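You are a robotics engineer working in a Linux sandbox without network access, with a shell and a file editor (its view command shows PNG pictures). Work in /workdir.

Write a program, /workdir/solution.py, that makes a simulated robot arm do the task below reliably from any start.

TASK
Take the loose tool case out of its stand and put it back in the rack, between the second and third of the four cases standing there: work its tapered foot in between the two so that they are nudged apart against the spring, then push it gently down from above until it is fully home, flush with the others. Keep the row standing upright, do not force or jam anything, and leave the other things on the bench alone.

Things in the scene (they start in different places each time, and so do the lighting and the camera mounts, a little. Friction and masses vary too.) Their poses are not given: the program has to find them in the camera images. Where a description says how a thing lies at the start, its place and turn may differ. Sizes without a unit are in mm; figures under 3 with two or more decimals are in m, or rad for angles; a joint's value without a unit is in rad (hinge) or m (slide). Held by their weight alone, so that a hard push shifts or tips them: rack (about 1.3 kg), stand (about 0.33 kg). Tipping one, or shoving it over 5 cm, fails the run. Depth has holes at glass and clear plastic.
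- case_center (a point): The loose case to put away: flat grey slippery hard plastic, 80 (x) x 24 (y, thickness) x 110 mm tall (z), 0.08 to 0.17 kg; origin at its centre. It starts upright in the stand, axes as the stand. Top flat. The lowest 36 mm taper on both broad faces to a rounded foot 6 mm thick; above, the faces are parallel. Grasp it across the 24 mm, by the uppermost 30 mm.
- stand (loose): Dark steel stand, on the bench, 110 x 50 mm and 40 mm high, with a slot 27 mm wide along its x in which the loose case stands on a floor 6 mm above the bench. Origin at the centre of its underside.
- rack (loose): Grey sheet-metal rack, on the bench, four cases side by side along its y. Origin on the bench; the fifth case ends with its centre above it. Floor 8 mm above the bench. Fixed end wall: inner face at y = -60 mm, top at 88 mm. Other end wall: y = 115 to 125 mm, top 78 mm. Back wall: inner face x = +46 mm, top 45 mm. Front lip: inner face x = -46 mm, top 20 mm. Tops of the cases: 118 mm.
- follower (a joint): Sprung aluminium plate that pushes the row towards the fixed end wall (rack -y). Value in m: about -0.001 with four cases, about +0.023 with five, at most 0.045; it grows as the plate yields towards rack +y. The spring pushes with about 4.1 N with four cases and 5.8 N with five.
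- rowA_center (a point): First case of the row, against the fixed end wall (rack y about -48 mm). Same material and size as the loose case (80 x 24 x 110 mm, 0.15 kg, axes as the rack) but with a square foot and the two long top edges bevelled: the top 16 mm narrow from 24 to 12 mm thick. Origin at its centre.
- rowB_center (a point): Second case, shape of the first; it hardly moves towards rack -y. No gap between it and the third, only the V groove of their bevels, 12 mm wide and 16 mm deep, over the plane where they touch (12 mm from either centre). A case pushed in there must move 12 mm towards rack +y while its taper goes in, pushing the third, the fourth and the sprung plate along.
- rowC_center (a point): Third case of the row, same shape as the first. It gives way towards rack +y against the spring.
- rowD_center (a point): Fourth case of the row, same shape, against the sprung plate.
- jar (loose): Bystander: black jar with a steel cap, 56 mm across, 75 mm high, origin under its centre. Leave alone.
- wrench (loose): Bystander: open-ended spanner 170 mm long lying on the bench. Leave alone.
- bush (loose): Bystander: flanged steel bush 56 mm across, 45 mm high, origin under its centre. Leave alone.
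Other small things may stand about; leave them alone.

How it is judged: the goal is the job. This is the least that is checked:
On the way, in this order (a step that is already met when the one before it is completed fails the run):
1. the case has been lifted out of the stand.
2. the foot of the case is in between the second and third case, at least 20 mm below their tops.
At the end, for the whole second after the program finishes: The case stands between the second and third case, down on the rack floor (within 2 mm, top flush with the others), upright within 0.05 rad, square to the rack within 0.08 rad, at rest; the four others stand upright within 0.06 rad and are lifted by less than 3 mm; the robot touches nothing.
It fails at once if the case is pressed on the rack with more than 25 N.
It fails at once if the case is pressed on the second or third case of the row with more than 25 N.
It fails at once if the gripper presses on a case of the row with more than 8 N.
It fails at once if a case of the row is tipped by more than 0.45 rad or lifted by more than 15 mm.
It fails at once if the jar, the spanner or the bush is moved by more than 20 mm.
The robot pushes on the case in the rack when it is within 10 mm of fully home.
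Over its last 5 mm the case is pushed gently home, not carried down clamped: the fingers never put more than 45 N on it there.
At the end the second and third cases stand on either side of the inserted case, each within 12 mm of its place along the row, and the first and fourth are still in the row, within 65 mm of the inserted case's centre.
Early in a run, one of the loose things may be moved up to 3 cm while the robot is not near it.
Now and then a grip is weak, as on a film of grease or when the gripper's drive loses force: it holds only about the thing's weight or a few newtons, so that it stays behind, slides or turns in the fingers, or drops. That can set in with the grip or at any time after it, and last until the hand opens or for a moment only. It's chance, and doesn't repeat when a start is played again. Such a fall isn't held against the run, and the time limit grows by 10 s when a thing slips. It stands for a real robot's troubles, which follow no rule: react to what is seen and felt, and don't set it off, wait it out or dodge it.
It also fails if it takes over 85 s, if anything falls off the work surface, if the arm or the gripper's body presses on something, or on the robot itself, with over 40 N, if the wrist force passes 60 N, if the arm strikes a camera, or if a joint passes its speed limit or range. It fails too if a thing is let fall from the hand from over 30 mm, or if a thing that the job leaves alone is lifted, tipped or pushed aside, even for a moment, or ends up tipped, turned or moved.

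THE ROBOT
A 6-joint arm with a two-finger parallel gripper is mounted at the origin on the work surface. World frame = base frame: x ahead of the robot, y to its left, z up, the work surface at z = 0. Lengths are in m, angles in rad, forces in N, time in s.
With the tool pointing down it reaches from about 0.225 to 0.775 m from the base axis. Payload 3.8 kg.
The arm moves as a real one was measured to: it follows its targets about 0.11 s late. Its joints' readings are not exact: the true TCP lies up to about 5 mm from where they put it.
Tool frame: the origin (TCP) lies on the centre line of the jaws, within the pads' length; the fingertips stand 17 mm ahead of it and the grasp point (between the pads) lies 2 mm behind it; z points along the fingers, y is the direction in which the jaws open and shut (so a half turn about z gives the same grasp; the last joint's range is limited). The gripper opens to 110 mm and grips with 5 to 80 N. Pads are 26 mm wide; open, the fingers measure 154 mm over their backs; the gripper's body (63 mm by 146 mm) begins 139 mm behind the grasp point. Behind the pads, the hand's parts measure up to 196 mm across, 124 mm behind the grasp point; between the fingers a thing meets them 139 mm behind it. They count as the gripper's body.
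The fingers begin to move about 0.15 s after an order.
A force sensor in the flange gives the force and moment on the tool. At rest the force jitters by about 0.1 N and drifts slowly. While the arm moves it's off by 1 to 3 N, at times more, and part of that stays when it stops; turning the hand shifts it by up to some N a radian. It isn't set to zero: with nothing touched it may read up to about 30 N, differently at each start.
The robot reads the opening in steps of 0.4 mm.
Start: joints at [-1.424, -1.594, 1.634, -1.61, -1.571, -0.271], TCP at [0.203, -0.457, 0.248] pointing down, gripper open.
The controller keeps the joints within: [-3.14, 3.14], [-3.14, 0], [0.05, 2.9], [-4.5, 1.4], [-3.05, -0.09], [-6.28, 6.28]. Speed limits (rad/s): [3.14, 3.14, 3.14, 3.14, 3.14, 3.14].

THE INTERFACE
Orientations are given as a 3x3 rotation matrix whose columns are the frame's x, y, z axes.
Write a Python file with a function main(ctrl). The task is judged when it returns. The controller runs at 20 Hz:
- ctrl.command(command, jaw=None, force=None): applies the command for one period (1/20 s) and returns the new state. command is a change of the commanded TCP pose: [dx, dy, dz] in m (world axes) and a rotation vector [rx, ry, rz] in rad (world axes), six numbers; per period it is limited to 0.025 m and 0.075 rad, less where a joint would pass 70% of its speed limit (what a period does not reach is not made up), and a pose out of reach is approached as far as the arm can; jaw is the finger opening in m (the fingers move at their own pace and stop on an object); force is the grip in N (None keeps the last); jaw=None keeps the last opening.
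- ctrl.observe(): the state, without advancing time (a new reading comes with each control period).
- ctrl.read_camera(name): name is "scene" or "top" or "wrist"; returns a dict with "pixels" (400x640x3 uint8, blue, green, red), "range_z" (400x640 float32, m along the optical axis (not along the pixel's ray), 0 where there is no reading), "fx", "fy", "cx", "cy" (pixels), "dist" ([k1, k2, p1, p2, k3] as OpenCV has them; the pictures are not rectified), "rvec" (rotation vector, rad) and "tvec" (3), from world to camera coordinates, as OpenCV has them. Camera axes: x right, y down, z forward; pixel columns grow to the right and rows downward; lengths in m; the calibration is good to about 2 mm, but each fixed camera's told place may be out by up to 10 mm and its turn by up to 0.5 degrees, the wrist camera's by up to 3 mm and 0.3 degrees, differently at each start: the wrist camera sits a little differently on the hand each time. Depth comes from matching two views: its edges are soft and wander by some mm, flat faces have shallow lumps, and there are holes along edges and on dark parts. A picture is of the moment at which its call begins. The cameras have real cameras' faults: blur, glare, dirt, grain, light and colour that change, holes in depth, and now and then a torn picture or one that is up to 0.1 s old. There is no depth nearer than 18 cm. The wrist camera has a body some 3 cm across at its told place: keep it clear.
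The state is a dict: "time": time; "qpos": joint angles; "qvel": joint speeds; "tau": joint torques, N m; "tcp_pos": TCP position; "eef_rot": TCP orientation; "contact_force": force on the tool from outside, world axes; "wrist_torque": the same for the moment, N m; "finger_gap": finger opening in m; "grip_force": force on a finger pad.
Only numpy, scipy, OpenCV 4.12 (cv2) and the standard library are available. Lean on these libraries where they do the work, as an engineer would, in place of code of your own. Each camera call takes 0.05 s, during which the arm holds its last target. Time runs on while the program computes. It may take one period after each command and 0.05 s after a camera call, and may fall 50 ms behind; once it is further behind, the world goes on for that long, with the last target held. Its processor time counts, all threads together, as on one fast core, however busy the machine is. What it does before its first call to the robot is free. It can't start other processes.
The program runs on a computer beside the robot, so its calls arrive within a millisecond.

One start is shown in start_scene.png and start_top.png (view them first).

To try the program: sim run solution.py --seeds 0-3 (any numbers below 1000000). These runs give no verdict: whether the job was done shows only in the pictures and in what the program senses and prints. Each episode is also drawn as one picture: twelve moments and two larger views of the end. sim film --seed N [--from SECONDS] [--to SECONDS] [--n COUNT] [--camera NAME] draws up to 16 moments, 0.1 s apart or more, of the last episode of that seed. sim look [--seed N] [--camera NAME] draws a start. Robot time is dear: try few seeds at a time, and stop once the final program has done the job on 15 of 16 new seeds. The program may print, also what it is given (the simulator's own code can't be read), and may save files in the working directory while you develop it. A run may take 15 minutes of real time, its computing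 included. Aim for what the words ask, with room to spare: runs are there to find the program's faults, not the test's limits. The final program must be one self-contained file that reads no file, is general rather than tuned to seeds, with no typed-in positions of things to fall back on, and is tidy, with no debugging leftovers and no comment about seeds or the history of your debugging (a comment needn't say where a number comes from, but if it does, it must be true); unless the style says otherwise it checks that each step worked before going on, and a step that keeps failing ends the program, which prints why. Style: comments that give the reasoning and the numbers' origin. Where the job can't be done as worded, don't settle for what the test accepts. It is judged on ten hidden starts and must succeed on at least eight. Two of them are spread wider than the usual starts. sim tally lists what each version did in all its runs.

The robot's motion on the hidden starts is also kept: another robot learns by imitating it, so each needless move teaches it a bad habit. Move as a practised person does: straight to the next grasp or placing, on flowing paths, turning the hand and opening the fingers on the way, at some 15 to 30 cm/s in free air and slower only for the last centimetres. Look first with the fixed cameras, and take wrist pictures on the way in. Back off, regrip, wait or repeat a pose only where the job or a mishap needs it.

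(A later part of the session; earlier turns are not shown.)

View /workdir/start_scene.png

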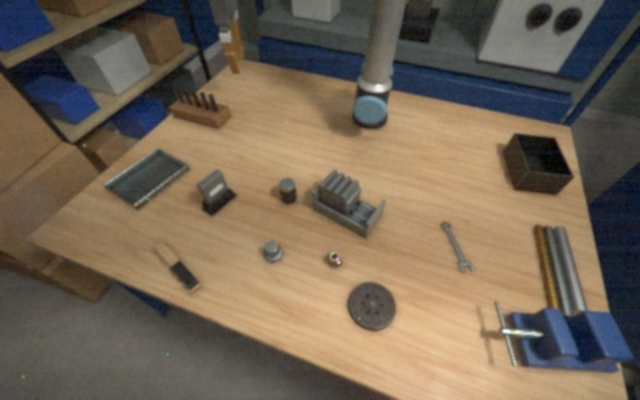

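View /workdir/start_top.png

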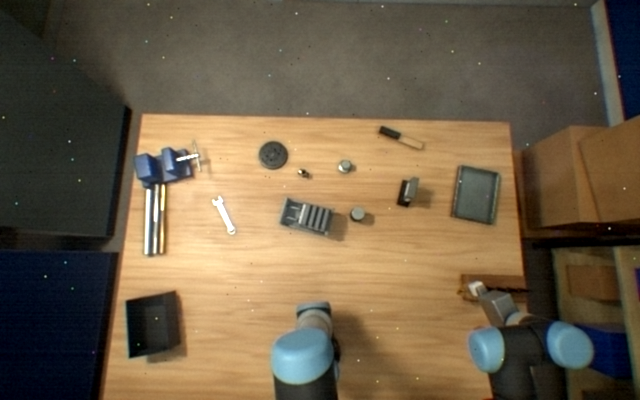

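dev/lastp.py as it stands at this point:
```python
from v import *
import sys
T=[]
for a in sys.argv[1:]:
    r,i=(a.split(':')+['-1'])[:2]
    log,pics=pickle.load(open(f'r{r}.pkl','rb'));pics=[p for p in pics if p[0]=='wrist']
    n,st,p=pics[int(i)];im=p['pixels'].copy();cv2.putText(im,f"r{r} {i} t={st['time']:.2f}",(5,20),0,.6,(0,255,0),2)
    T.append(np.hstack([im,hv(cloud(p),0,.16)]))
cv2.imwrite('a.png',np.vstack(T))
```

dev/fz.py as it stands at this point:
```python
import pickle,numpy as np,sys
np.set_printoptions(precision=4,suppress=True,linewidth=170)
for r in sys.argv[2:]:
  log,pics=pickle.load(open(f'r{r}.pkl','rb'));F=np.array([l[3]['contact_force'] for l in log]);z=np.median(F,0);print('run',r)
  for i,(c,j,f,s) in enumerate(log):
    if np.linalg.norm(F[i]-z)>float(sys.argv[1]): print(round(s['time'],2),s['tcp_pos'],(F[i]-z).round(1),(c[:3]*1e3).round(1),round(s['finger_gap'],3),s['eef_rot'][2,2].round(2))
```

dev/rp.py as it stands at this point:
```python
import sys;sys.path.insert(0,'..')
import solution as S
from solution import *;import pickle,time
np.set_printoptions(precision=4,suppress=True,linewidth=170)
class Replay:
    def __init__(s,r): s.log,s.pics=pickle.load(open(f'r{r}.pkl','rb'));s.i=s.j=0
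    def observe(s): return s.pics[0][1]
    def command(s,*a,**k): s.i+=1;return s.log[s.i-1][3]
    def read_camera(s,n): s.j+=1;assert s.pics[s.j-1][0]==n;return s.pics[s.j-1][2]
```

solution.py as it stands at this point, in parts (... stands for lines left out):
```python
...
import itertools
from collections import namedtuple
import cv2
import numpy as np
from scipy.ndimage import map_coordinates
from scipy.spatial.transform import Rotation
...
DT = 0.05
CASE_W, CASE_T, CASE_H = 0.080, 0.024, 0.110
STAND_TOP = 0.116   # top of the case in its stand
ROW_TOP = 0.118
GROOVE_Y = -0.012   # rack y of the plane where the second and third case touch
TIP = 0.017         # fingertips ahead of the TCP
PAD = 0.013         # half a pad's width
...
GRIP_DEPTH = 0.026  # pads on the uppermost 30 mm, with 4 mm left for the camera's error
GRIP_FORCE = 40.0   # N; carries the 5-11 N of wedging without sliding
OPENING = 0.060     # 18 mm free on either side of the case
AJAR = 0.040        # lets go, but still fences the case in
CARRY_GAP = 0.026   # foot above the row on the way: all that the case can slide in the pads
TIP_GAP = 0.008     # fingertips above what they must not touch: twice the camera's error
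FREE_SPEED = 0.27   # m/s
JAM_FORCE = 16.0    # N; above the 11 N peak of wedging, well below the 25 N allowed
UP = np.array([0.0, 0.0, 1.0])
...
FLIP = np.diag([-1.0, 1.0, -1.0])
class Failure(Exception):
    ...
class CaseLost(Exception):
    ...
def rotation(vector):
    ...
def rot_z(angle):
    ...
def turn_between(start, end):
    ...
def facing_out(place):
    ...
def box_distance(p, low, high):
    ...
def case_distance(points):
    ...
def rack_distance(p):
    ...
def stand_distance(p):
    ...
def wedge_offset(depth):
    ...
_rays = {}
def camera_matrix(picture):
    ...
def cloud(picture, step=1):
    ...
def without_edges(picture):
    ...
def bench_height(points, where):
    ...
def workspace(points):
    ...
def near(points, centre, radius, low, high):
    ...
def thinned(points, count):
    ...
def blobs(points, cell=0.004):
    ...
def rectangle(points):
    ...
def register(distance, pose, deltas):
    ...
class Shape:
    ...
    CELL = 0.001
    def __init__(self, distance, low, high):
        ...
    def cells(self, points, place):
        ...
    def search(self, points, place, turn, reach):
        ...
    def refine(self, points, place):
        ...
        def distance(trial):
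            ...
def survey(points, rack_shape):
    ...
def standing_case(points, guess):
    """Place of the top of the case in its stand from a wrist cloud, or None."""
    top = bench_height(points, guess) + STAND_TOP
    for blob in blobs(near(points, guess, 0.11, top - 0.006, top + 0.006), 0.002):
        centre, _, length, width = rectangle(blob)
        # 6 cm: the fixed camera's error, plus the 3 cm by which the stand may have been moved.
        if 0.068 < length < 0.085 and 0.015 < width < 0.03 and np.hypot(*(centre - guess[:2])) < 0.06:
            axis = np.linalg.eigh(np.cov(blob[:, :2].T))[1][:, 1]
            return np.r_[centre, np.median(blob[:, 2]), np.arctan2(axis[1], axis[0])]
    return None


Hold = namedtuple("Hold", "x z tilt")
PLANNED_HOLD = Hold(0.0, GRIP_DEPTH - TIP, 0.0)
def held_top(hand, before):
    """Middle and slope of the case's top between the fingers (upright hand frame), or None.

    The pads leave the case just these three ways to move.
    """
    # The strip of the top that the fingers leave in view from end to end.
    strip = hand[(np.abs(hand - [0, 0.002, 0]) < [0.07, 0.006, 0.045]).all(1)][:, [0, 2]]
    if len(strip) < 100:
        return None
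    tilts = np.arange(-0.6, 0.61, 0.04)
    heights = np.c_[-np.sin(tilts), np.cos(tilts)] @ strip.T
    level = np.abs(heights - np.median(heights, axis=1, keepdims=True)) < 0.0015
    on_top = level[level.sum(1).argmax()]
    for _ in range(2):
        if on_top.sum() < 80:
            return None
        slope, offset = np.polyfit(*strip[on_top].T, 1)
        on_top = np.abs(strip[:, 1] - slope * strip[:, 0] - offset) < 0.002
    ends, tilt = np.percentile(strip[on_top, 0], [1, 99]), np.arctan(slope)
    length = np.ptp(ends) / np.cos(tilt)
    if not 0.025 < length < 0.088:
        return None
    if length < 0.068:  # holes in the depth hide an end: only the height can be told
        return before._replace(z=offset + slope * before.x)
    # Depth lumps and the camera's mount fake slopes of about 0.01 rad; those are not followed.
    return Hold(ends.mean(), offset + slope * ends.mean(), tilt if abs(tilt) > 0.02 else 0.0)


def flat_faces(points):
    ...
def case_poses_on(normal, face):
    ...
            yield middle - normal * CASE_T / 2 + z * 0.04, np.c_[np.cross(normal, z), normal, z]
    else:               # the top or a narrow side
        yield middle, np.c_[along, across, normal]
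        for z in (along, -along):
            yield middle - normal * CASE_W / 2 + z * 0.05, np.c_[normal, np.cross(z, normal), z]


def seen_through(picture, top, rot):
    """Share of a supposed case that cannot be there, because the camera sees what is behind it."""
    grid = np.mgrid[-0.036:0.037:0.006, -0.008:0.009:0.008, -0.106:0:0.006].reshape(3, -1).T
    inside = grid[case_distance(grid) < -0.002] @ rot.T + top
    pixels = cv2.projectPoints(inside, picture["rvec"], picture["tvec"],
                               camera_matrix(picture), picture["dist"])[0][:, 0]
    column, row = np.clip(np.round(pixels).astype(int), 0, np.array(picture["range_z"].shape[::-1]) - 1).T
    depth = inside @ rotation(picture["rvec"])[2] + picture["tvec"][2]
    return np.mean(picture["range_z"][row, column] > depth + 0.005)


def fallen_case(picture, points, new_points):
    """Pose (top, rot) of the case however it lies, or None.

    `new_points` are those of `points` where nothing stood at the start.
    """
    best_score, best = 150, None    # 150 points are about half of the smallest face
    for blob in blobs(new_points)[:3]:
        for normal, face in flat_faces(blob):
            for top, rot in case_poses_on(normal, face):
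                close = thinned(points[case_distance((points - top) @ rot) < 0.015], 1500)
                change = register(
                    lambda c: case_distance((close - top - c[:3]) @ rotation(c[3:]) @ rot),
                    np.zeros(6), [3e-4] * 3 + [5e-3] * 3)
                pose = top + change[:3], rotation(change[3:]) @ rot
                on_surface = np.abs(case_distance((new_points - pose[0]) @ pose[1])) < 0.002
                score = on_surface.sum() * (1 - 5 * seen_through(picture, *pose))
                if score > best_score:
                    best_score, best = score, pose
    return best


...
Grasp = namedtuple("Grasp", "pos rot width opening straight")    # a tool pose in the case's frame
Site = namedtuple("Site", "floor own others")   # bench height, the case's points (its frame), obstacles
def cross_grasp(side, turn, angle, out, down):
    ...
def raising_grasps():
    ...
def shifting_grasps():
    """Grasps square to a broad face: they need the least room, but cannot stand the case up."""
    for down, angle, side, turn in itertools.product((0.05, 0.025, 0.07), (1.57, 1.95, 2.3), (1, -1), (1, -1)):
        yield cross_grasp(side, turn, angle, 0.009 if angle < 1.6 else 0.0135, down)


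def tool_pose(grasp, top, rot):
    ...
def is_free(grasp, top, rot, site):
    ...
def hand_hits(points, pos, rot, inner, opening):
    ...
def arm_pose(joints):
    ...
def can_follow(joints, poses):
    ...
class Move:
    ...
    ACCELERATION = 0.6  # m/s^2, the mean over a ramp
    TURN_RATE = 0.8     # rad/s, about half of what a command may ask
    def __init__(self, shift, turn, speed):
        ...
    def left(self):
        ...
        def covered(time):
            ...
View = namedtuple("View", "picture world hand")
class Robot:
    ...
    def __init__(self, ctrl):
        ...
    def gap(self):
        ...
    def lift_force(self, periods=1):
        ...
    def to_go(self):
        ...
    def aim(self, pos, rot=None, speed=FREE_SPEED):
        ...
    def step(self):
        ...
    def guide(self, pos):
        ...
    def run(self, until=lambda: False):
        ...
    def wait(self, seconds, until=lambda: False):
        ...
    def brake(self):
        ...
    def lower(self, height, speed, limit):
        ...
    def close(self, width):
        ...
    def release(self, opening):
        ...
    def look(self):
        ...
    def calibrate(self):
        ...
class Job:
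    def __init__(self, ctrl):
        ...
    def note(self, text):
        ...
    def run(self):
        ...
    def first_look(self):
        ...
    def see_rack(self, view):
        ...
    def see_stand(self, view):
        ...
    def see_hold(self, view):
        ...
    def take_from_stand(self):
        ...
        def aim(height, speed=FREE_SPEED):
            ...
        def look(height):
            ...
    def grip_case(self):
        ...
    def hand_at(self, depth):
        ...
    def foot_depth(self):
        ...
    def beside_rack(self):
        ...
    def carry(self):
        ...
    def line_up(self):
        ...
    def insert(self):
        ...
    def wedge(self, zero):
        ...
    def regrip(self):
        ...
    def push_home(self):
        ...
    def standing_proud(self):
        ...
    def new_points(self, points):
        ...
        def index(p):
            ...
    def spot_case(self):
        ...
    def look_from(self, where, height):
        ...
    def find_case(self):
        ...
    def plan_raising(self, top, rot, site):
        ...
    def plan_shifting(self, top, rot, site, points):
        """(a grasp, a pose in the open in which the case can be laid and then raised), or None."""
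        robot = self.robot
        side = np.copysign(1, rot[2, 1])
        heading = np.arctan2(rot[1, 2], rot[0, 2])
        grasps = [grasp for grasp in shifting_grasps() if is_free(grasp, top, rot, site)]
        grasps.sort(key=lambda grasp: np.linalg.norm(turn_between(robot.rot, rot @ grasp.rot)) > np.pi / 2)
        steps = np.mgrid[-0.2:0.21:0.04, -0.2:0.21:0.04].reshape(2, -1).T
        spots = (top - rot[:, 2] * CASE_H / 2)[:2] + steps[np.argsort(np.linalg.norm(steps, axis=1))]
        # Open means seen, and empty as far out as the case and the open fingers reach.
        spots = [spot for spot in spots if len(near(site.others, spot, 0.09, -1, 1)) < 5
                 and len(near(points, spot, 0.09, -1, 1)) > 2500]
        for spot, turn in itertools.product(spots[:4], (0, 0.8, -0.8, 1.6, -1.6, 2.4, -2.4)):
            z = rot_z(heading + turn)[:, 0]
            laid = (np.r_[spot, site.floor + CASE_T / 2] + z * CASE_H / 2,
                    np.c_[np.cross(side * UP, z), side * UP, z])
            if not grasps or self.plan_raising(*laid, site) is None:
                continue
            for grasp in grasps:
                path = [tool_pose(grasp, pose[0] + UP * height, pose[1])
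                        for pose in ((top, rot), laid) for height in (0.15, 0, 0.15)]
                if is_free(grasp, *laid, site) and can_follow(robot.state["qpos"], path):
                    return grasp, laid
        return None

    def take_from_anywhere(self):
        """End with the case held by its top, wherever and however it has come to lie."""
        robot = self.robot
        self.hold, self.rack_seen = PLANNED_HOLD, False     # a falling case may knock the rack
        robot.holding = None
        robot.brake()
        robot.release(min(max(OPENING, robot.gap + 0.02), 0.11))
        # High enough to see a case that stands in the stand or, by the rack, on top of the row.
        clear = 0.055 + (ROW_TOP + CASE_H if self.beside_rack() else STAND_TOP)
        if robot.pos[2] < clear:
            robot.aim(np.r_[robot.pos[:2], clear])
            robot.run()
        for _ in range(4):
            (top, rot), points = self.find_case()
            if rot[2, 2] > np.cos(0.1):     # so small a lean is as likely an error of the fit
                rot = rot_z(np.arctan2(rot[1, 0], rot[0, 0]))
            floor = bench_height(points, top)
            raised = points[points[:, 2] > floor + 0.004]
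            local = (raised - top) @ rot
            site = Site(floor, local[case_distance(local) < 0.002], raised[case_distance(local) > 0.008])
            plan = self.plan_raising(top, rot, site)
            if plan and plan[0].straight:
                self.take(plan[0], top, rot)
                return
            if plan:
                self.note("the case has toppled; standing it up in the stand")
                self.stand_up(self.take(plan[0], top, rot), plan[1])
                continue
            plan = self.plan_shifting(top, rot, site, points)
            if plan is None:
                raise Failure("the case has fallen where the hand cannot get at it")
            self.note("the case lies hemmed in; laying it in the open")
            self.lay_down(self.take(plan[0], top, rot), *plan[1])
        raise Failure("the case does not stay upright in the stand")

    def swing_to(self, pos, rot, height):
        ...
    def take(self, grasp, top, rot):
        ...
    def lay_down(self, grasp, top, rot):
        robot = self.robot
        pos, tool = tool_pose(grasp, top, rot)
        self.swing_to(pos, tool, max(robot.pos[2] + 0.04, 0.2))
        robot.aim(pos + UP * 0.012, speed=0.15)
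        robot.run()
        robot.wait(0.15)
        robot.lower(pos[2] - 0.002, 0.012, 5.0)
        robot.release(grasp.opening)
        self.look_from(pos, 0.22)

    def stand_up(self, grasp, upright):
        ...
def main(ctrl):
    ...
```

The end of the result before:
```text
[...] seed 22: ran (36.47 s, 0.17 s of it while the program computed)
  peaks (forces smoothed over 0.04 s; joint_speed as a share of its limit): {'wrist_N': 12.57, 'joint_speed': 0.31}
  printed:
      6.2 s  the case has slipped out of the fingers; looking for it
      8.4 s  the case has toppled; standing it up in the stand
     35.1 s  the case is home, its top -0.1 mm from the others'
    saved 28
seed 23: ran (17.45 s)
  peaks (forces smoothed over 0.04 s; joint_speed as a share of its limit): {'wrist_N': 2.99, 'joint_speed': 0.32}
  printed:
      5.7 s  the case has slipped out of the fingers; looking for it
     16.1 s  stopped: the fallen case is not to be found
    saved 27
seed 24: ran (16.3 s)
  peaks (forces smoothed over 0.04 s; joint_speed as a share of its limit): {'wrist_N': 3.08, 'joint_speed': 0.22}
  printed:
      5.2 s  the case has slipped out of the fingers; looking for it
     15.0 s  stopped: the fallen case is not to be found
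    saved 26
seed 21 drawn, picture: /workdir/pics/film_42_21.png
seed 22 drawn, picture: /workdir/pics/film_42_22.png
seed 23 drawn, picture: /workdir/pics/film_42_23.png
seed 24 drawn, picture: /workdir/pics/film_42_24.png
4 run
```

```bash
cd /workdir/dev; python3 lastp.py 26:9 26 27:9 27
```

View /workdir/dev/a.png

View /workdir/pics/film_42_21.png

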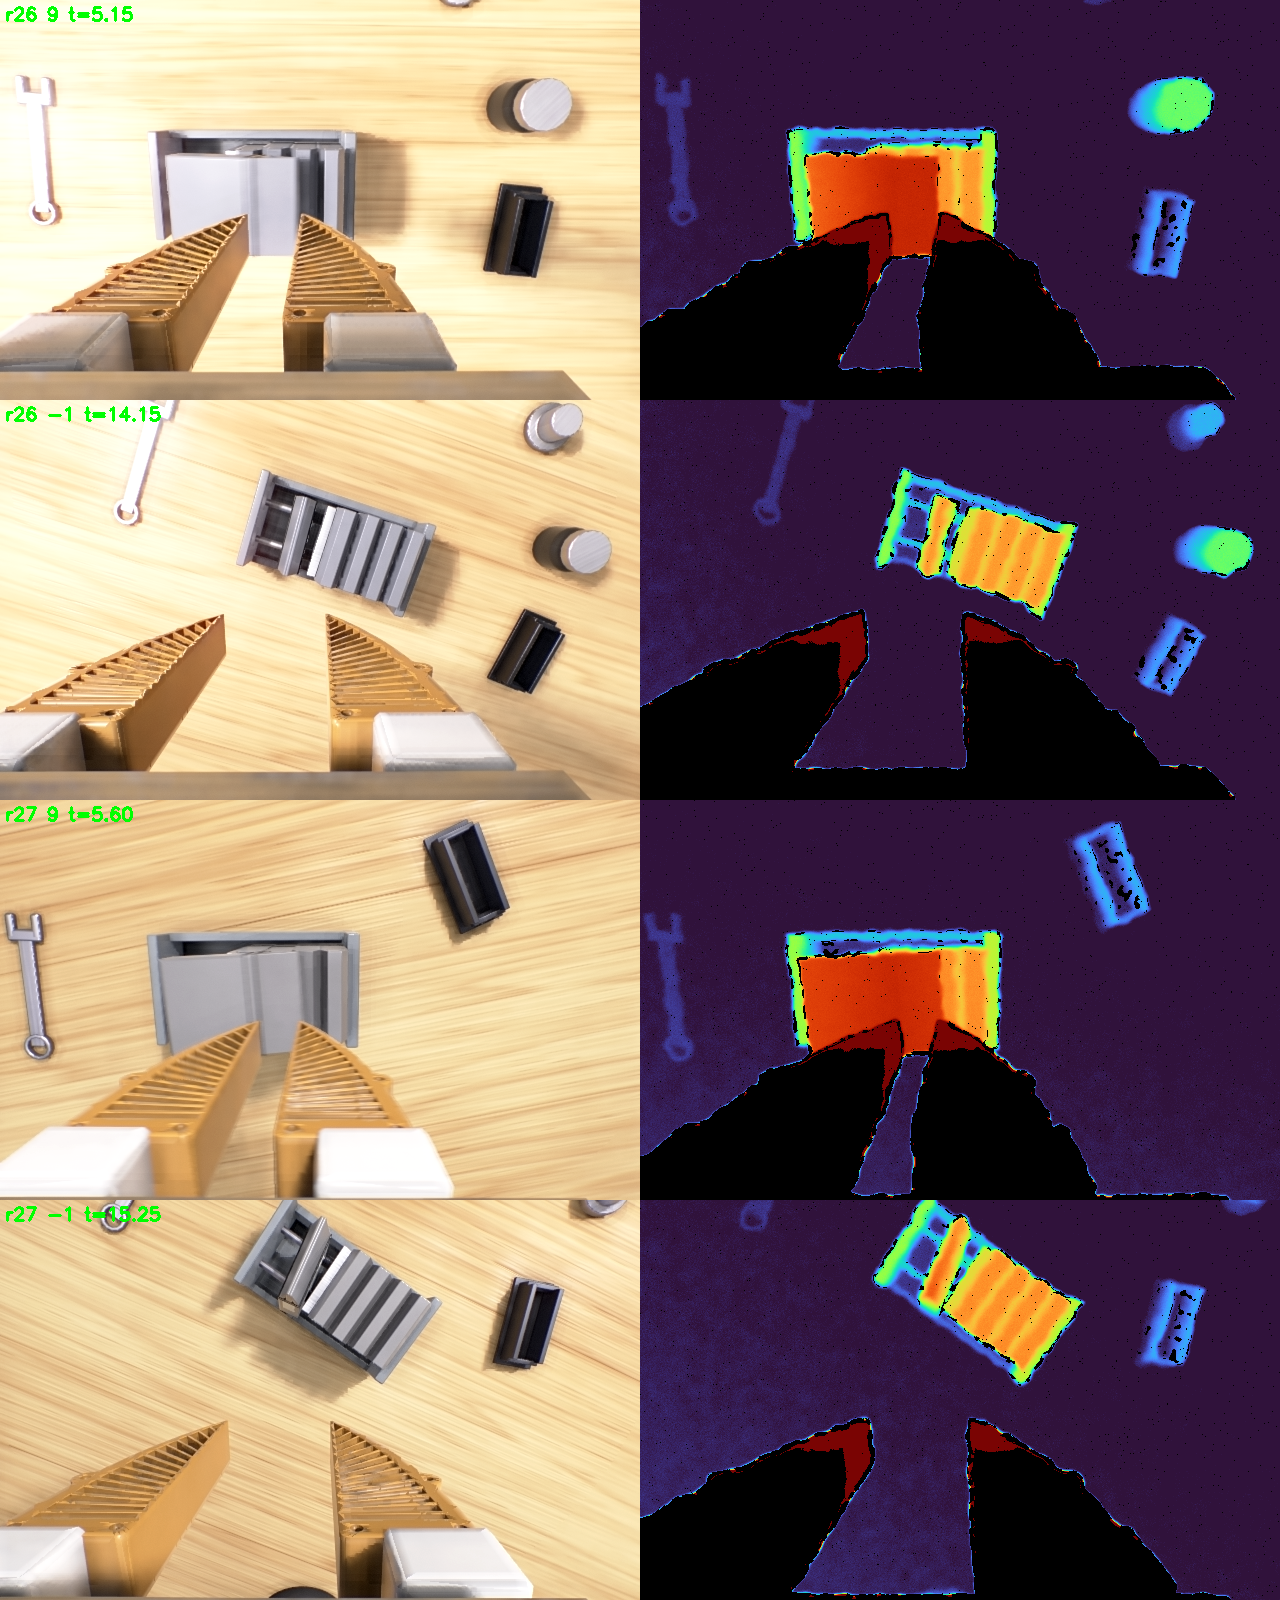

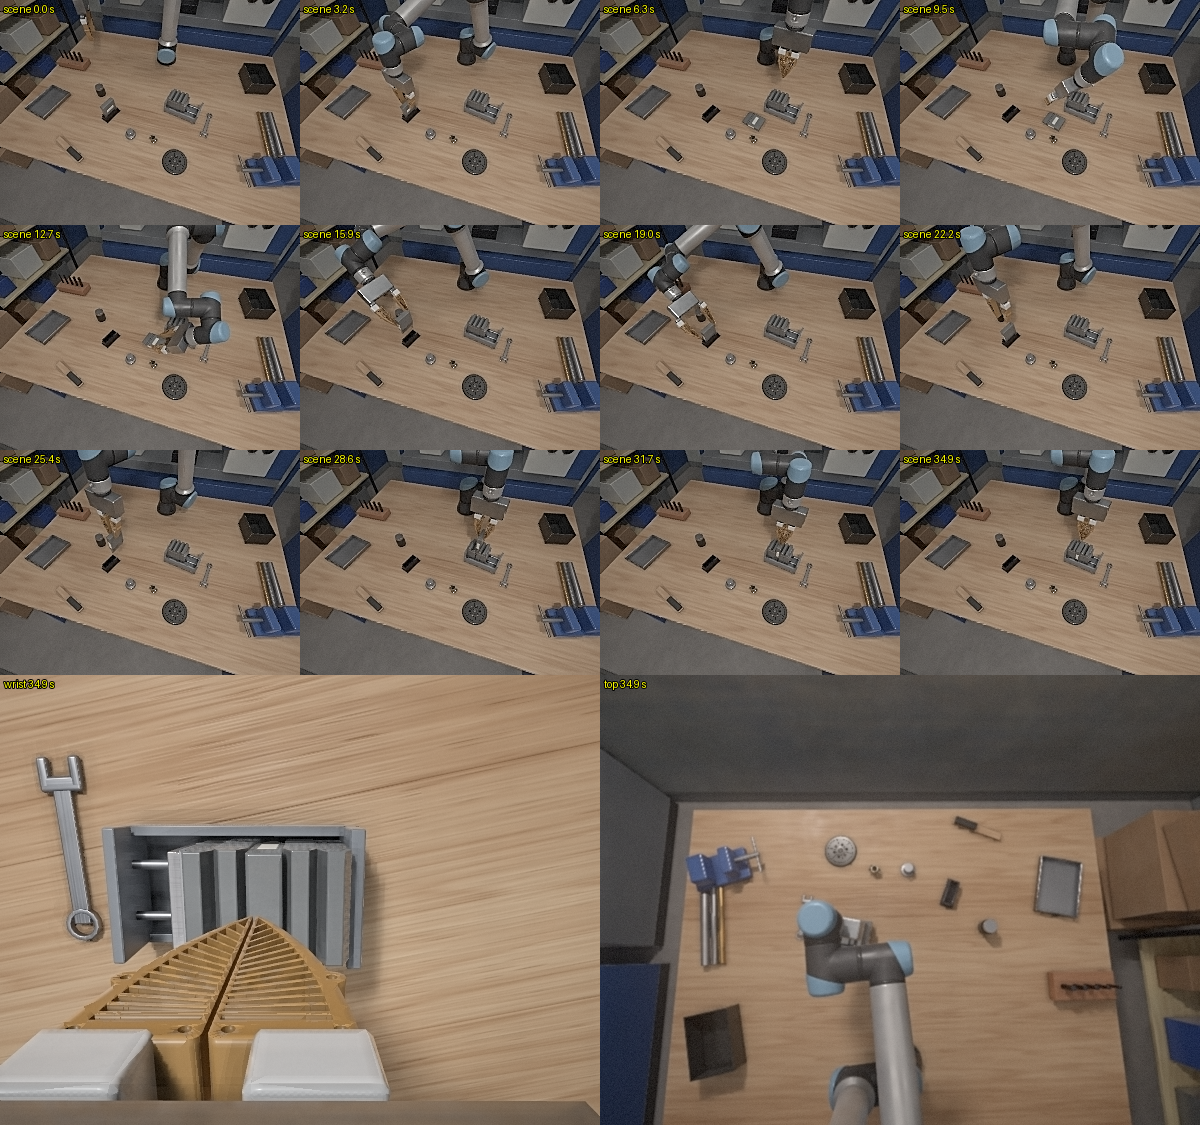

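```bash
cd /workdir; python3 - <<'E'
s=open('solution.py').read()
def rep(a,b):
    global s
    assert s.count(a)==1,a
    s=s.replace(a,b)
rep('''def seen_through(''','''def case_poses_in(blob):
    """The poses worth trying for a blob: by its faces, and with its crest taken for the foot."""
    for normal, face in flat_faces(blob):
        yield from case_poses_on(normal, face)
    crest = blob[blob[:, 2] > np.percentile(blob[:, 2], 95) - 0.015]
    if len(crest) > 30:
        x = np.linalg.eigh(np.cov(crest.T))[1][:, 2]
        y = np.cross(x, UP) / np.linalg.norm(np.cross(x, UP))
        z = np.cross(x, y)
        yield crest.mean(0) + z * (CASE_H - 0.006), np.c_[x, y, z]


def seen_through(''')
a=s.index("        for normal, face in flat_faces(blob):\n            for top, rot in");b=s.index("    return best\n")
s=s[:a]+'''        for top, rot in case_poses_in(blob):
            close = thinned(points[case_distance((points - top) @ rot) < 0.012], 1500)
            change = register(lambda c: case_distance((close - top - c[:3]) @ rotation(c[3:]) @ rot),
                              np.zeros(6), [3e-4] * 3 + [5e-3] * 3)
            pose = top + change[:3], rotation(change[3:]) @ rot
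            on_surface = np.abs(case_distance((new_points - pose[0]) @ pose[1])) < 0.002
            score = on_surface.sum() * (1 - 5 * seen_through(picture, *pose))
            if score > best_score:
                best_score, best = score, pose
'''+s[b:]
rep('''    """Grasps square to a broad face: they need the least room, but cannot stand the case up."""
    for down, angle, side, turn in itertools.product((0.05, 0.025, 0.07), (1.57, 1.95, 2.3), (1, -1), (1, -1)):
        yield cross_grasp(side, turn, angle, 0.009 if angle < 1.6 else 0.0135, down)''',
'''    """Grasps square to a broad face or from the foot's side: they can only lay the case flat."""
    for down, angle, side, turn in itertools.product((0.05, 0.025, 0.075, 0.09), (1.57, 2.3, 2.5), (1, -1), (1, -1)):
        yield cross_grasp(side, turn, angle, 0.009 if angle < 1.6 else 0.0125, down)''')
a=s.index("        side = np.copysign(1, rot[2, 1])");b=s.index("        steps = np.mgrid")
s=s[:a]+'''        grasps = [grasp for grasp in shifting_grasps() if is_free(grasp, top, rot, site)]
        grasps.sort(key=lambda grasp: np.linalg.norm(turn_between(robot.rot, rot @ grasp.rot)) > 2.0)
'''+s[b:]
a=s.index("        for spot, turn in itertools.product(spots");b=s.index("        return None\n\n    def take_from_any")
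s=s[:a]+'''        for grasp, spot, turn in itertools.product(grasps[:4], spots[:3], (0, 0.8, -0.8, 1.6, -1.6, 2.4, -2.4)):
            face = np.sign(grasp.pos[1]) * UP   # the broad face on the hand's side comes to lie uppermost
            x = rot_z(np.arctan2(rot[1, 0], rot[0, 0]) + turn)[:, 0]
            z = np.cross(x, face)
            laid = np.r_[spot, site.floor + CASE_T / 2] + z * CASE_H / 2, np.c_[x, face, z]
            path = [tool_pose(grasp, pose[0] + UP * height, pose[1])
                    for pose in ((top, rot), laid) for height in (0.15, 0, 0.15)]
            if is_free(grasp, *laid, site) and can_follow(robot.state["qpos"], path) and self.plan_raising(*laid, site):
                return grasp, laid
'''+s[b:]
rep("        self.swing_to(pos, tool, max(robot.pos[2] + 0.04, 0.2))","        self.swing_to(pos, tool, 0.25)  # the case may hang 9 cm below the hand, and the row is 12 cm high")
rep('''self.note("the case lies hemmed in; laying it in the open")''','''self.note("the case cannot be raised as it lies; laying it in the open")''')
open('solution.py','w').write(s)
E
(cat solution.py dev/rec.py dev/fault.py; echo "
_last=[0]
def TRIGGER(d,st):
    y=d[1]; slow=0<y-_last[0]<0.009; _last[0]=y
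    return y>0.15 and slow and d[2]>0.12 and abs(st['qvel'][0])>0.15
HOLD=6") > dev/x.py; sim run dev/x.py --seeds 23-24
```

```text
seed 23: ran (54.75 s, 0.4 s of it while the program computed)
  peaks (forces smoothed over 0.04 s; joint_speed as a share of its limit): {'wrist_N': 22.32, 'joint_speed': 0.39}
  printed:
      5.7 s  the case has slipped out of the fingers; looking for it
      9.1 s  the case cannot be raised as it lies; laying it in the open
     22.9 s  the case has toppled; standing it up in the stand
     53.4 s  the case is home, its top +0.5 mm from the others'
    saved 31
seed 24: ran (38.61 s, 0.26 s of it while the program computed)
  peaks (forces smoothed over 0.04 s; joint_speed as a share of its limit): {'wrist_N': 12.12, 'joint_speed': 0.42}
  printed:
      5.2 s  the case has slipped out of the fingers; looking for it
      8.2 s  the case cannot be raised as it lies; laying it in the open
     23.5 s  the case has toppled; standing it up in the stand
     37.3 s  stopped: the case does not go back into its stand
    saved 30
seed 23 drawn, picture: /workdir/pics/film_44_23.png
seed 24 drawn, picture: /workdir/pics/film_44_24.png
2 run
```

```bash
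cd /workdir/dev; python3 fz.py 6 30 31 | cut -c1-110 | head -90; cat > t9.py <<'E'
from rp import *
o=Job.see_stand
def sh(self,v):
    a=self.stand.copy();o(self,v);print(round(self.robot.state['time'],2),a,self.stand)
Job.see_stand=sh
for r in sys.argv[1:]:
  try: main(Replay(r))
  except Exception as e: print(repr(e))
E
python3 t9.py 30 31 29 28; cd ..; sim film --seed 24 --from 8 --to 36 --n 16
```

View /workdir/pics/film_44_24.png

```text
run 30
18.68 [0.3168 0.1288 0.0259] [-1.9  0.3  8.3] [ 0.   0.  -0.6] 0.076 -0.75
18.73 [0.317  0.1289 0.0256] [-2.2 -0.9 15.5] [0.  0.  2.3] 0.076 -0.75
32.46 [ 0.412  -0.201   0.1023] [ 2.  -1.1  7.7] [ 0.   0.  -0.8] 0.076 -0.7
32.51 [ 0.4121 -0.2009  0.1019] [ 2.7 -1.6 10. ] [0.1 0.1 2.7] 0.076 -0.7
33.26 [ 0.408  -0.2005  0.1029] [ 2.2 -1.2  5.6] [ 0.   0.  -0.8] 0.076 -0.7
33.31 [ 0.4081 -0.2004  0.1025] [ 2.4 -1.3  9.9] [0.1 0.  2.6] 0.076 -0.7
35.46 [ 0.4159 -0.2015  0.0819] [-0.3 -2.4  8.7] [ 0.   0.  -0.8] 0.076 -0.7
35.51 [ 0.416  -0.2015  0.0816] [-0.8 -2.5 14. ] [ 0.  -0.   2.7] 0.076 -0.7
36.46 [ 0.4041 -0.2     0.1023] [ 2.7 -1.3  7.6] [ 0.   0.  -0.8] 0.076 -0.7
36.51 [ 0.4042 -0.1999  0.1019] [ 2.7 -1.3 10.3] [0.1 0.1 2.8] 0.076 -0.7
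37.26 [ 0.4199 -0.2019  0.1037] [-0.1 -0.8  7.6] [ 0.   0.  -0.7] 0.076 -0.7
37.31 [ 0.4199 -0.2018  0.1033] [-0.8 -1.2 11.4] [0.  0.1 2.6] 0.076 -0.7
run 31
0.2 [ 0.2029 -0.457   0.2481] [ 6.6 -0.4  0. ] [ 0.1  0.1 -0. ] 0.11 -1.0
0.25 [ 0.203  -0.4569  0.2481] [ 6.5 -0.6  0.2] [ 0.7  0.8 -0.1] 0.11 -1.0
0.3 [ 0.2032 -0.4566  0.248 ] [ 6.5 -0.9  0.6] [ 1.6  1.9 -0.3] 0.11 -1.0
0.55 [ 0.2187 -0.4385  0.2449] [ 6.2 -2.5  1.7] [ 8.   9.4 -1.6] 0.061 -1.0
0.7 [ 0.2415 -0.4118  0.2404] [ 6.3 -0.4 -0.3] [ 8.7 10.2 -1.7] 0.06 -1.0
0.75 [ 0.25   -0.4018  0.2387] [ 6.1 -0.  -0. ] [ 8.7 10.2 -1.7] 0.06 -1.0
0.9 [ 0.276  -0.3713  0.2336] [7.1 1.1 0.3] [ 8.7 10.2 -1.7] 0.06 -1.0
0.95 [ 0.2846 -0.3611  0.2318] [6.1 0.3 0.4] [ 8.7 10.2 -1.7] 0.06 -1.0
1.5 [ 0.3798 -0.2489  0.2127] [5.7 1.9 0.3] [ 8.7 10.2 -1.7] 0.06 -1.0
2.25 [ 0.5075 -0.1093  0.1866] [ 4.5  4.1 -0.1] [ 6.3  7.4 -1.3] 0.06 -1.0
6.35 [0.4593 0.1228 0.2325] [ 5.4  1.7 -2.1] [0. 0. 9.] 0.06 -1.0
19.09 [0.312  0.1788 0.0253] [-4.2 -2.8 17.9] [ 0.   0.  -0.6] 0.077 -0.75
19.14 [0.3122 0.179  0.0251] [-6.3 -4.9 26.5] [0.2 0.1 2.5] 0.077 -0.74
32.21 [ 0.5331 -0.0914  0.0993] [-0.9 -2.5 11.1] [ 0.   0.  -0.8] 0.077 -0.7
32.26 [ 0.5331 -0.0913  0.0991] [-1.2 -3.1 15.3] [0.  0.1 2.8] 0.077 -0.7
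33.46 [ 0.5292 -0.0925  0.0993] [-0.3 -2.9 12. ] [ 0.   0.  -0.8] 0.077 -0.7
33.51 [ 0.5293 -0.0924  0.0991] [-0.6 -3.5 16.5] [0.  0.1 2.8] 0.077 -0.7
34.71 [ 0.5369 -0.0904  0.0992] [-0.8 -2.2  6.6] [ 0.   0.  -0.8] 0.077 -0.7
34.76 [ 0.5369 -0.0903  0.0988] [-0.6 -2.5  9.9] [-0.   0.   2.6] 0.077 -0.7
36.01 [ 0.5254 -0.0935  0.0993] [-0.9 -3.  11.8] [ 0.   0.  -0.8] 0.077 -0.7
36.06 [ 0.5254 -0.0935  0.0991] [-0.7 -3.5 16.3] [0.  0.1 2.8] 0.077 -0.7
38.76 [ 0.5408 -0.0895  0.0776] [-2.  -5.7 15.4] [ 0.   0.  -0.8] 0.077 -0.7
38.81 [ 0.5408 -0.0895  0.0775] [-2.8 -6.4 20.2] [ 0.1 -0.1  2.8] 0.077 -0.7
47.65 [0.4589 0.1249 0.2113] [4.1 0.8 6.1] [ 0.1  0.4 -1.3] 0.021 -1.0
47.7 [0.4591 0.1252 0.2103] [ 4.1 -0.   6.7] [ 0.1  0.4 -1.3] 0.021 -1.0
47.75 [0.4592 0.1256 0.2091] [3.9 0.5 7.4] [ 0.1  0.4 -1.3] 0.021 -1.0
47.8 [0.4593 0.126  0.208 ] [3.9 1.1 7.5] [ 0.1  0.4 -1.3] 0.021 -1.0
47.85 [0.4595 0.1264 0.2068] [ 3.9  0.9 11. ] [ 0.1  0.3 -1.3] 0.021 -1.0
47.9 [0.4597 0.1269 0.2057] [3.6 1.1 9.1] [ 0.1  0.3 -1.3] 0.021 -1.0
48.0 [0.4595 0.1275 0.2032] [4.1 1.  4.8] [ 0.1  0.3 -1.4] 0.021 -1.0
48.05 [0.4595 0.1277 0.2023] [4.5 0.7 5.6] [ 0.1  0.3 -1.4] 0.021 -1.0
48.1 [0.4596 0.1279 0.2012] [4.2 0.8 5.4] [ 0.1  0.4 -1.4] 0.021 -1.0
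48.15 [0.4597 0.1282 0.1999] [ 4.  -0.   5.5] [ 0.1  0.4 -1.5] 0.021 -1.0
48.2 [0.4598 0.1286 0.1985] [4.2 0.4 6.2] [ 0.1  0.4 -1.5] 0.021 -1.0
48.25 [0.4598 0.1289 0.1971] [3.8 0.2 5.7] [ 0.1  0.4 -1.6] 0.021 -1.0
48.3 [0.4599 0.1293 0.1956] [4.  0.1 5.7] [ 0.1  0.4 -1.6] 0.021 -1.0
48.35 [0.46   0.1297 0.194 ] [4.1 0.2 6.2] [ 0.1  0.4 -1.7] 0.021 -1.0
48.4 [0.46   0.13   0.1924] [3.9 0.4 5.4] [ 0.1  0.4 -1.7] 0.021 -1.0
48.45 [0.4601 0.1304 0.1908] [4.4 0.5 6. ] [ 0.1  0.4 -1.7] 0.021 -1.0
48.55 [0.4602 0.1311 0.1879] [4.5 0.6 5.5] [ 0.1  0.5 -1.8] 0.021 -1.0
48.6 [0.4603 0.1314 0.1868] [ 3.7 -0.5  6.2] [ 0.1  0.5 -1.9] 0.021 -1.0
48.65 [0.4604 0.1318 0.1853] [ 4.2 -0.1  5.8] [ 0.1  0.5 -1.9] 0.021 -1.0
48.7 [0.4605 0.1322 0.1836] [3.8 0.2 5.9] [ 0.1  0.5 -2. ] 0.021 -1.0
48.75 [0.4606 0.1326 0.1818] [3.6 0.1 5.6] [ 0.1  0.5 -2. ] 0.021 -1.0
48.8 [0.4606 0.1331 0.1798] [3.4 0.5 5.8] [ 0.1  0.5 -2.1] 0.021 -1.0
48.85 [0.4607 0.1336 0.1778] [3.9 0.5 6. ] [ 0.1  0.5 -2.1] 0.021 -1.0
48.9 [0.4608 0.1341 0.1757] [3.9 0.3 6.3] [ 0.1  0.5 -2.2] 0.021 -1.0
48.95 [0.4609 0.1346 0.1736] [ 3.7 -0.5  8.4] [ 0.1  0.5 -2.3] 0.021 -1.0
49.0 [0.4611 0.1351 0.1715] [4.1 1.1 7.3] [ 0.   0.  -2.3] 0.021 -1.0
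49.1 [0.4611 0.1357 0.1678] [3.2 1.  5.5] [ 0.   0.  -2.3] 0.021 -1.0
49.2 [0.4611 0.1356 0.1644] [ 3.6 -0.3  5.9] [ 0.   0.  -2.3] 0.021 -1.0
49.25 [0.4611 0.1357 0.1624] [4.  0.4 6.8] [ 0.   0.  -2.3] 0.021 -1.0
49.3 [0.4612 0.1357 0.1602] [4.5 0.3 6.9] [ 0.   0.  -2.3] 0.021 -1.0
49.35 [0.4612 0.1357 0.158 ] [4.4 0.4 6.3] [ 0.   0.  -2.3] 0.021 -1.0
49.4 [0.4612 0.1357 0.1558] [3.9 0.4 6.2] [ 0.   0.  -2.3] 0.021 -1.0
49.45 [0.4612 0.1357 0.1535] [3.6 0.6 6.5] [ 0.  0. -2.] 0.021 -1.0
49.5 [0.4612 0.1357 0.1514] [3.4 0.7 6.6] [ 0.   0.  -1.7] 0.021 -1.0
49.55 [0.4612 0.1357 0.1494] [3.6 0.3 6.7] [ 0.   0.  -1.5] 0.021 -1.0
49.65 [0.4611 0.1357 0.1466] [4.  0.4 5.9] [ 0.   0.  -1.2] 0.021 -1.0
49.7 [0.4612 0.1357 0.1457] [3.7 0.5 6.5] [ 0.   0.  -0.9] 0.021 -1.0
49.75 [0.4612 0.1357 0.1448] [3.8 0.3 6.4] [ 0.   0.  -0.6] 0.021 -1.0
49.8 [0.4612 0.1357 0.144 ] [4.1 0.2 6.1] [ 0.   0.  -0.1] 0.021 -1.0
49.9 [0.4611 0.1357 0.1431] [3.5 0.7 5.9] [0. 0. 0.] 0.021 -1.0
49.95 [0.4612 0.1357 0.143 ] [3.5 0.8 5.9] [0. 0. 0.] 0.021 -1.0
50.0 [0.4612 0.1357 0.143 ] [3.8 0.7 6.2] [0. 0. 0.] 0.021 -1.0
51.3 [0.4623 0.1347 0.1575] [3.8 2.4 4. ] [ 0.  0. -2.] 0.002 -1.0
51.45 [0.4623 0.1347 0.1516] [4.8 2.2 3.8] [ 0.  0. -2.] 0.002 -1.0
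51.5 [0.4623 0.1347 0.1496] [4.4 2.1 4.1] [ 0.  0. -2.] 0.002 -1.0
51.55 [0.4623 0.1347 0.1476] [4.3 2.  4.3] [ 0.   0.  -1.7] 0.002 -1.0
51.65 [0.4624 0.1347 0.144 ] [4.2 2.6 3.5] [ 0.   0.  -1.1] 0.002 -1.0
51.7 [0.4623 0.1347 0.1426] [4.1 2.1 3.8] [ 0.   0.  -0.9] 0.002 -1.0
52.1 [0.4623 0.1347 0.1368] [4.  2.2 4.1] [ 0.   0.  -0.5] 0.002 -1.0
52.15 [0.4623 0.1347 0.1363] [4.  1.7 4.3] [ 0.   0.  -0.5] 0.002 -1.0
52.2 [0.4623 0.1347 0.1358] [4.  2.2 4.1] [ 0.   0.  -0.5] 0.002 -1.0
52.25 [0.4623 0.1347 0.1353] [3.7 2.2 4.3] [ 0.   0.  -0.5] 0.002 -1.0
52.4 [0.4623 0.1347 0.1338] [3.9 2.3 4.1] [ 0.   0.  -0.5] 0.002 -1.0
  5.2 s  the case has slipped out of the fingers; looking for it
6.25 [ 0.4171 -0.1912  0.1131  3.0459] [ 0.4167 -0.1881  0.1112  3.0672]
7.3 [ 0.4167 -0.1881  0.1112  3.0672] [ 0.4154 -0.187   0.1109  3.0628]
8.2 [ 0.4154 -0.187   0.1109  3.0628] [ 0.4157 -0.1861  0.1109  2.9573]
8.2 [ 0.4157 -0.1861  0.1109  2.9573] [ 0.4146 -0.189   0.1109  3.0538]
  8.2 s  the case cannot be raised as it lies; laying it in the open
22.88 [ 0.4146 -0.189   0.1109  3.0538] [ 0.4152 -0.1878  0.1109  3.0561]
23.48 [ 0.4152 -0.1878  0.1109  3.0561] [ 0.4136 -0.1872  0.1107  3.0286]
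23.48 [ 0.4136 -0.1872  0.1107  3.0286] [ 0.4136 -0.1876  0.1106  3.0206]
 23.5 s  the case has toppled; standing it up in the stand
 37.3 s  stopped: the case does not go back into its stand
  5.7 s  the case has slipped out of the fingers; looking for it
6.7 [ 0.5352 -0.0776  0.1153 -2.91  ] [ 0.5304 -0.0741  0.1136 -2.975 ]
8.15 [ 0.5304 -0.0741  0.1136 -2.975 ] [ 0.5317 -0.0774  0.114  -2.8977]
9.05 [ 0.5317 -0.0774  0.114  -2.8977] [ 0.5322 -0.078   0.1141 -2.9052]
9.05 [ 0.5322 -0.078   0.1141 -2.9052] [ 0.5336 -0.0781  0.1141 -2.8922]
  9.1 s  the case cannot be raised as it lies; laying it in the open
22.34 [ 0.5336 -0.0781  0.1141 -2.8922] [ 0.5312 -0.0783  0.1138 -2.8963]
22.94 [ 0.5312 -0.0783  0.1138 -2.8963] [ 0.5305 -0.0787  0.1137 -2.8913]
22.94 [ 0.5305 -0.0787  0.1137 -2.8913] [ 0.5295 -0.0785  0.1136 -2.8725]
 22.9 s  the case has toppled; standing it up in the stand
42.41 [ 0.5295 -0.0785  0.1136 -2.8725] [ 0.5295 -0.0785  0.1136 -2.8725]
42.41 [ 0.5295 -0.0785  0.1136 -2.8725] [ 0.5309 -0.0733  0.1156 -2.8732]
 53.4 s  the case is home, its top +0.5 mm from the others'
  5.9 s  the case has slipped out of the fingers; looking for it
6.65 [ 0.5994 -0.2015  0.1123  2.7823] [ 0.5994 -0.2015  0.1123  2.7823]
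7.85 [ 0.5994 -0.2015  0.1123  2.7823] [ 0.5983 -0.2014  0.111   2.801 ]
7.85 [ 0.5983 -0.2014  0.111   2.801 ] [ 0.5992 -0.2019  0.1111  2.7947]
  7.8 s  the case has toppled; standing it up in the stand
22.18 [ 0.5992 -0.2019  0.1111  2.7947] [ 0.5992 -0.2019  0.1111  2.7947]
22.18 [ 0.5992 -0.2019  0.1111  2.7947] [ 0.5985 -0.2005  0.1122  2.818 ]
 33.5 s  the case is home, its top +0.2 mm from the others'
  6.2 s  the case has slipped out of the fingers; looking for it
7.1 [ 0.6617 -0.27    0.1119  3.1332] [ 0.6617 -0.27    0.1119  3.1332]
8.4 [ 0.6617 -0.27    0.1119  3.1332] [ 0.6617 -0.27    0.1119  3.1332]
8.4 [ 0.6617 -0.27    0.1119  3.1332] [ 0.6617 -0.27    0.1119  3.1332]
  8.4 s  the case has toppled; standing it up in the stand
23.31 [ 0.6617 -0.27    0.1119  3.1332] [ 0.661  -0.2692  0.1126  3.1587]
23.31 [ 0.661  -0.2692  0.1126  3.1587] [ 0.6607 -0.2696  0.1126  3.1664]
 35.1 s  the case is home, its top -0.1 mm from the others'
picture: /workdir/pics/part_2_24.png
```

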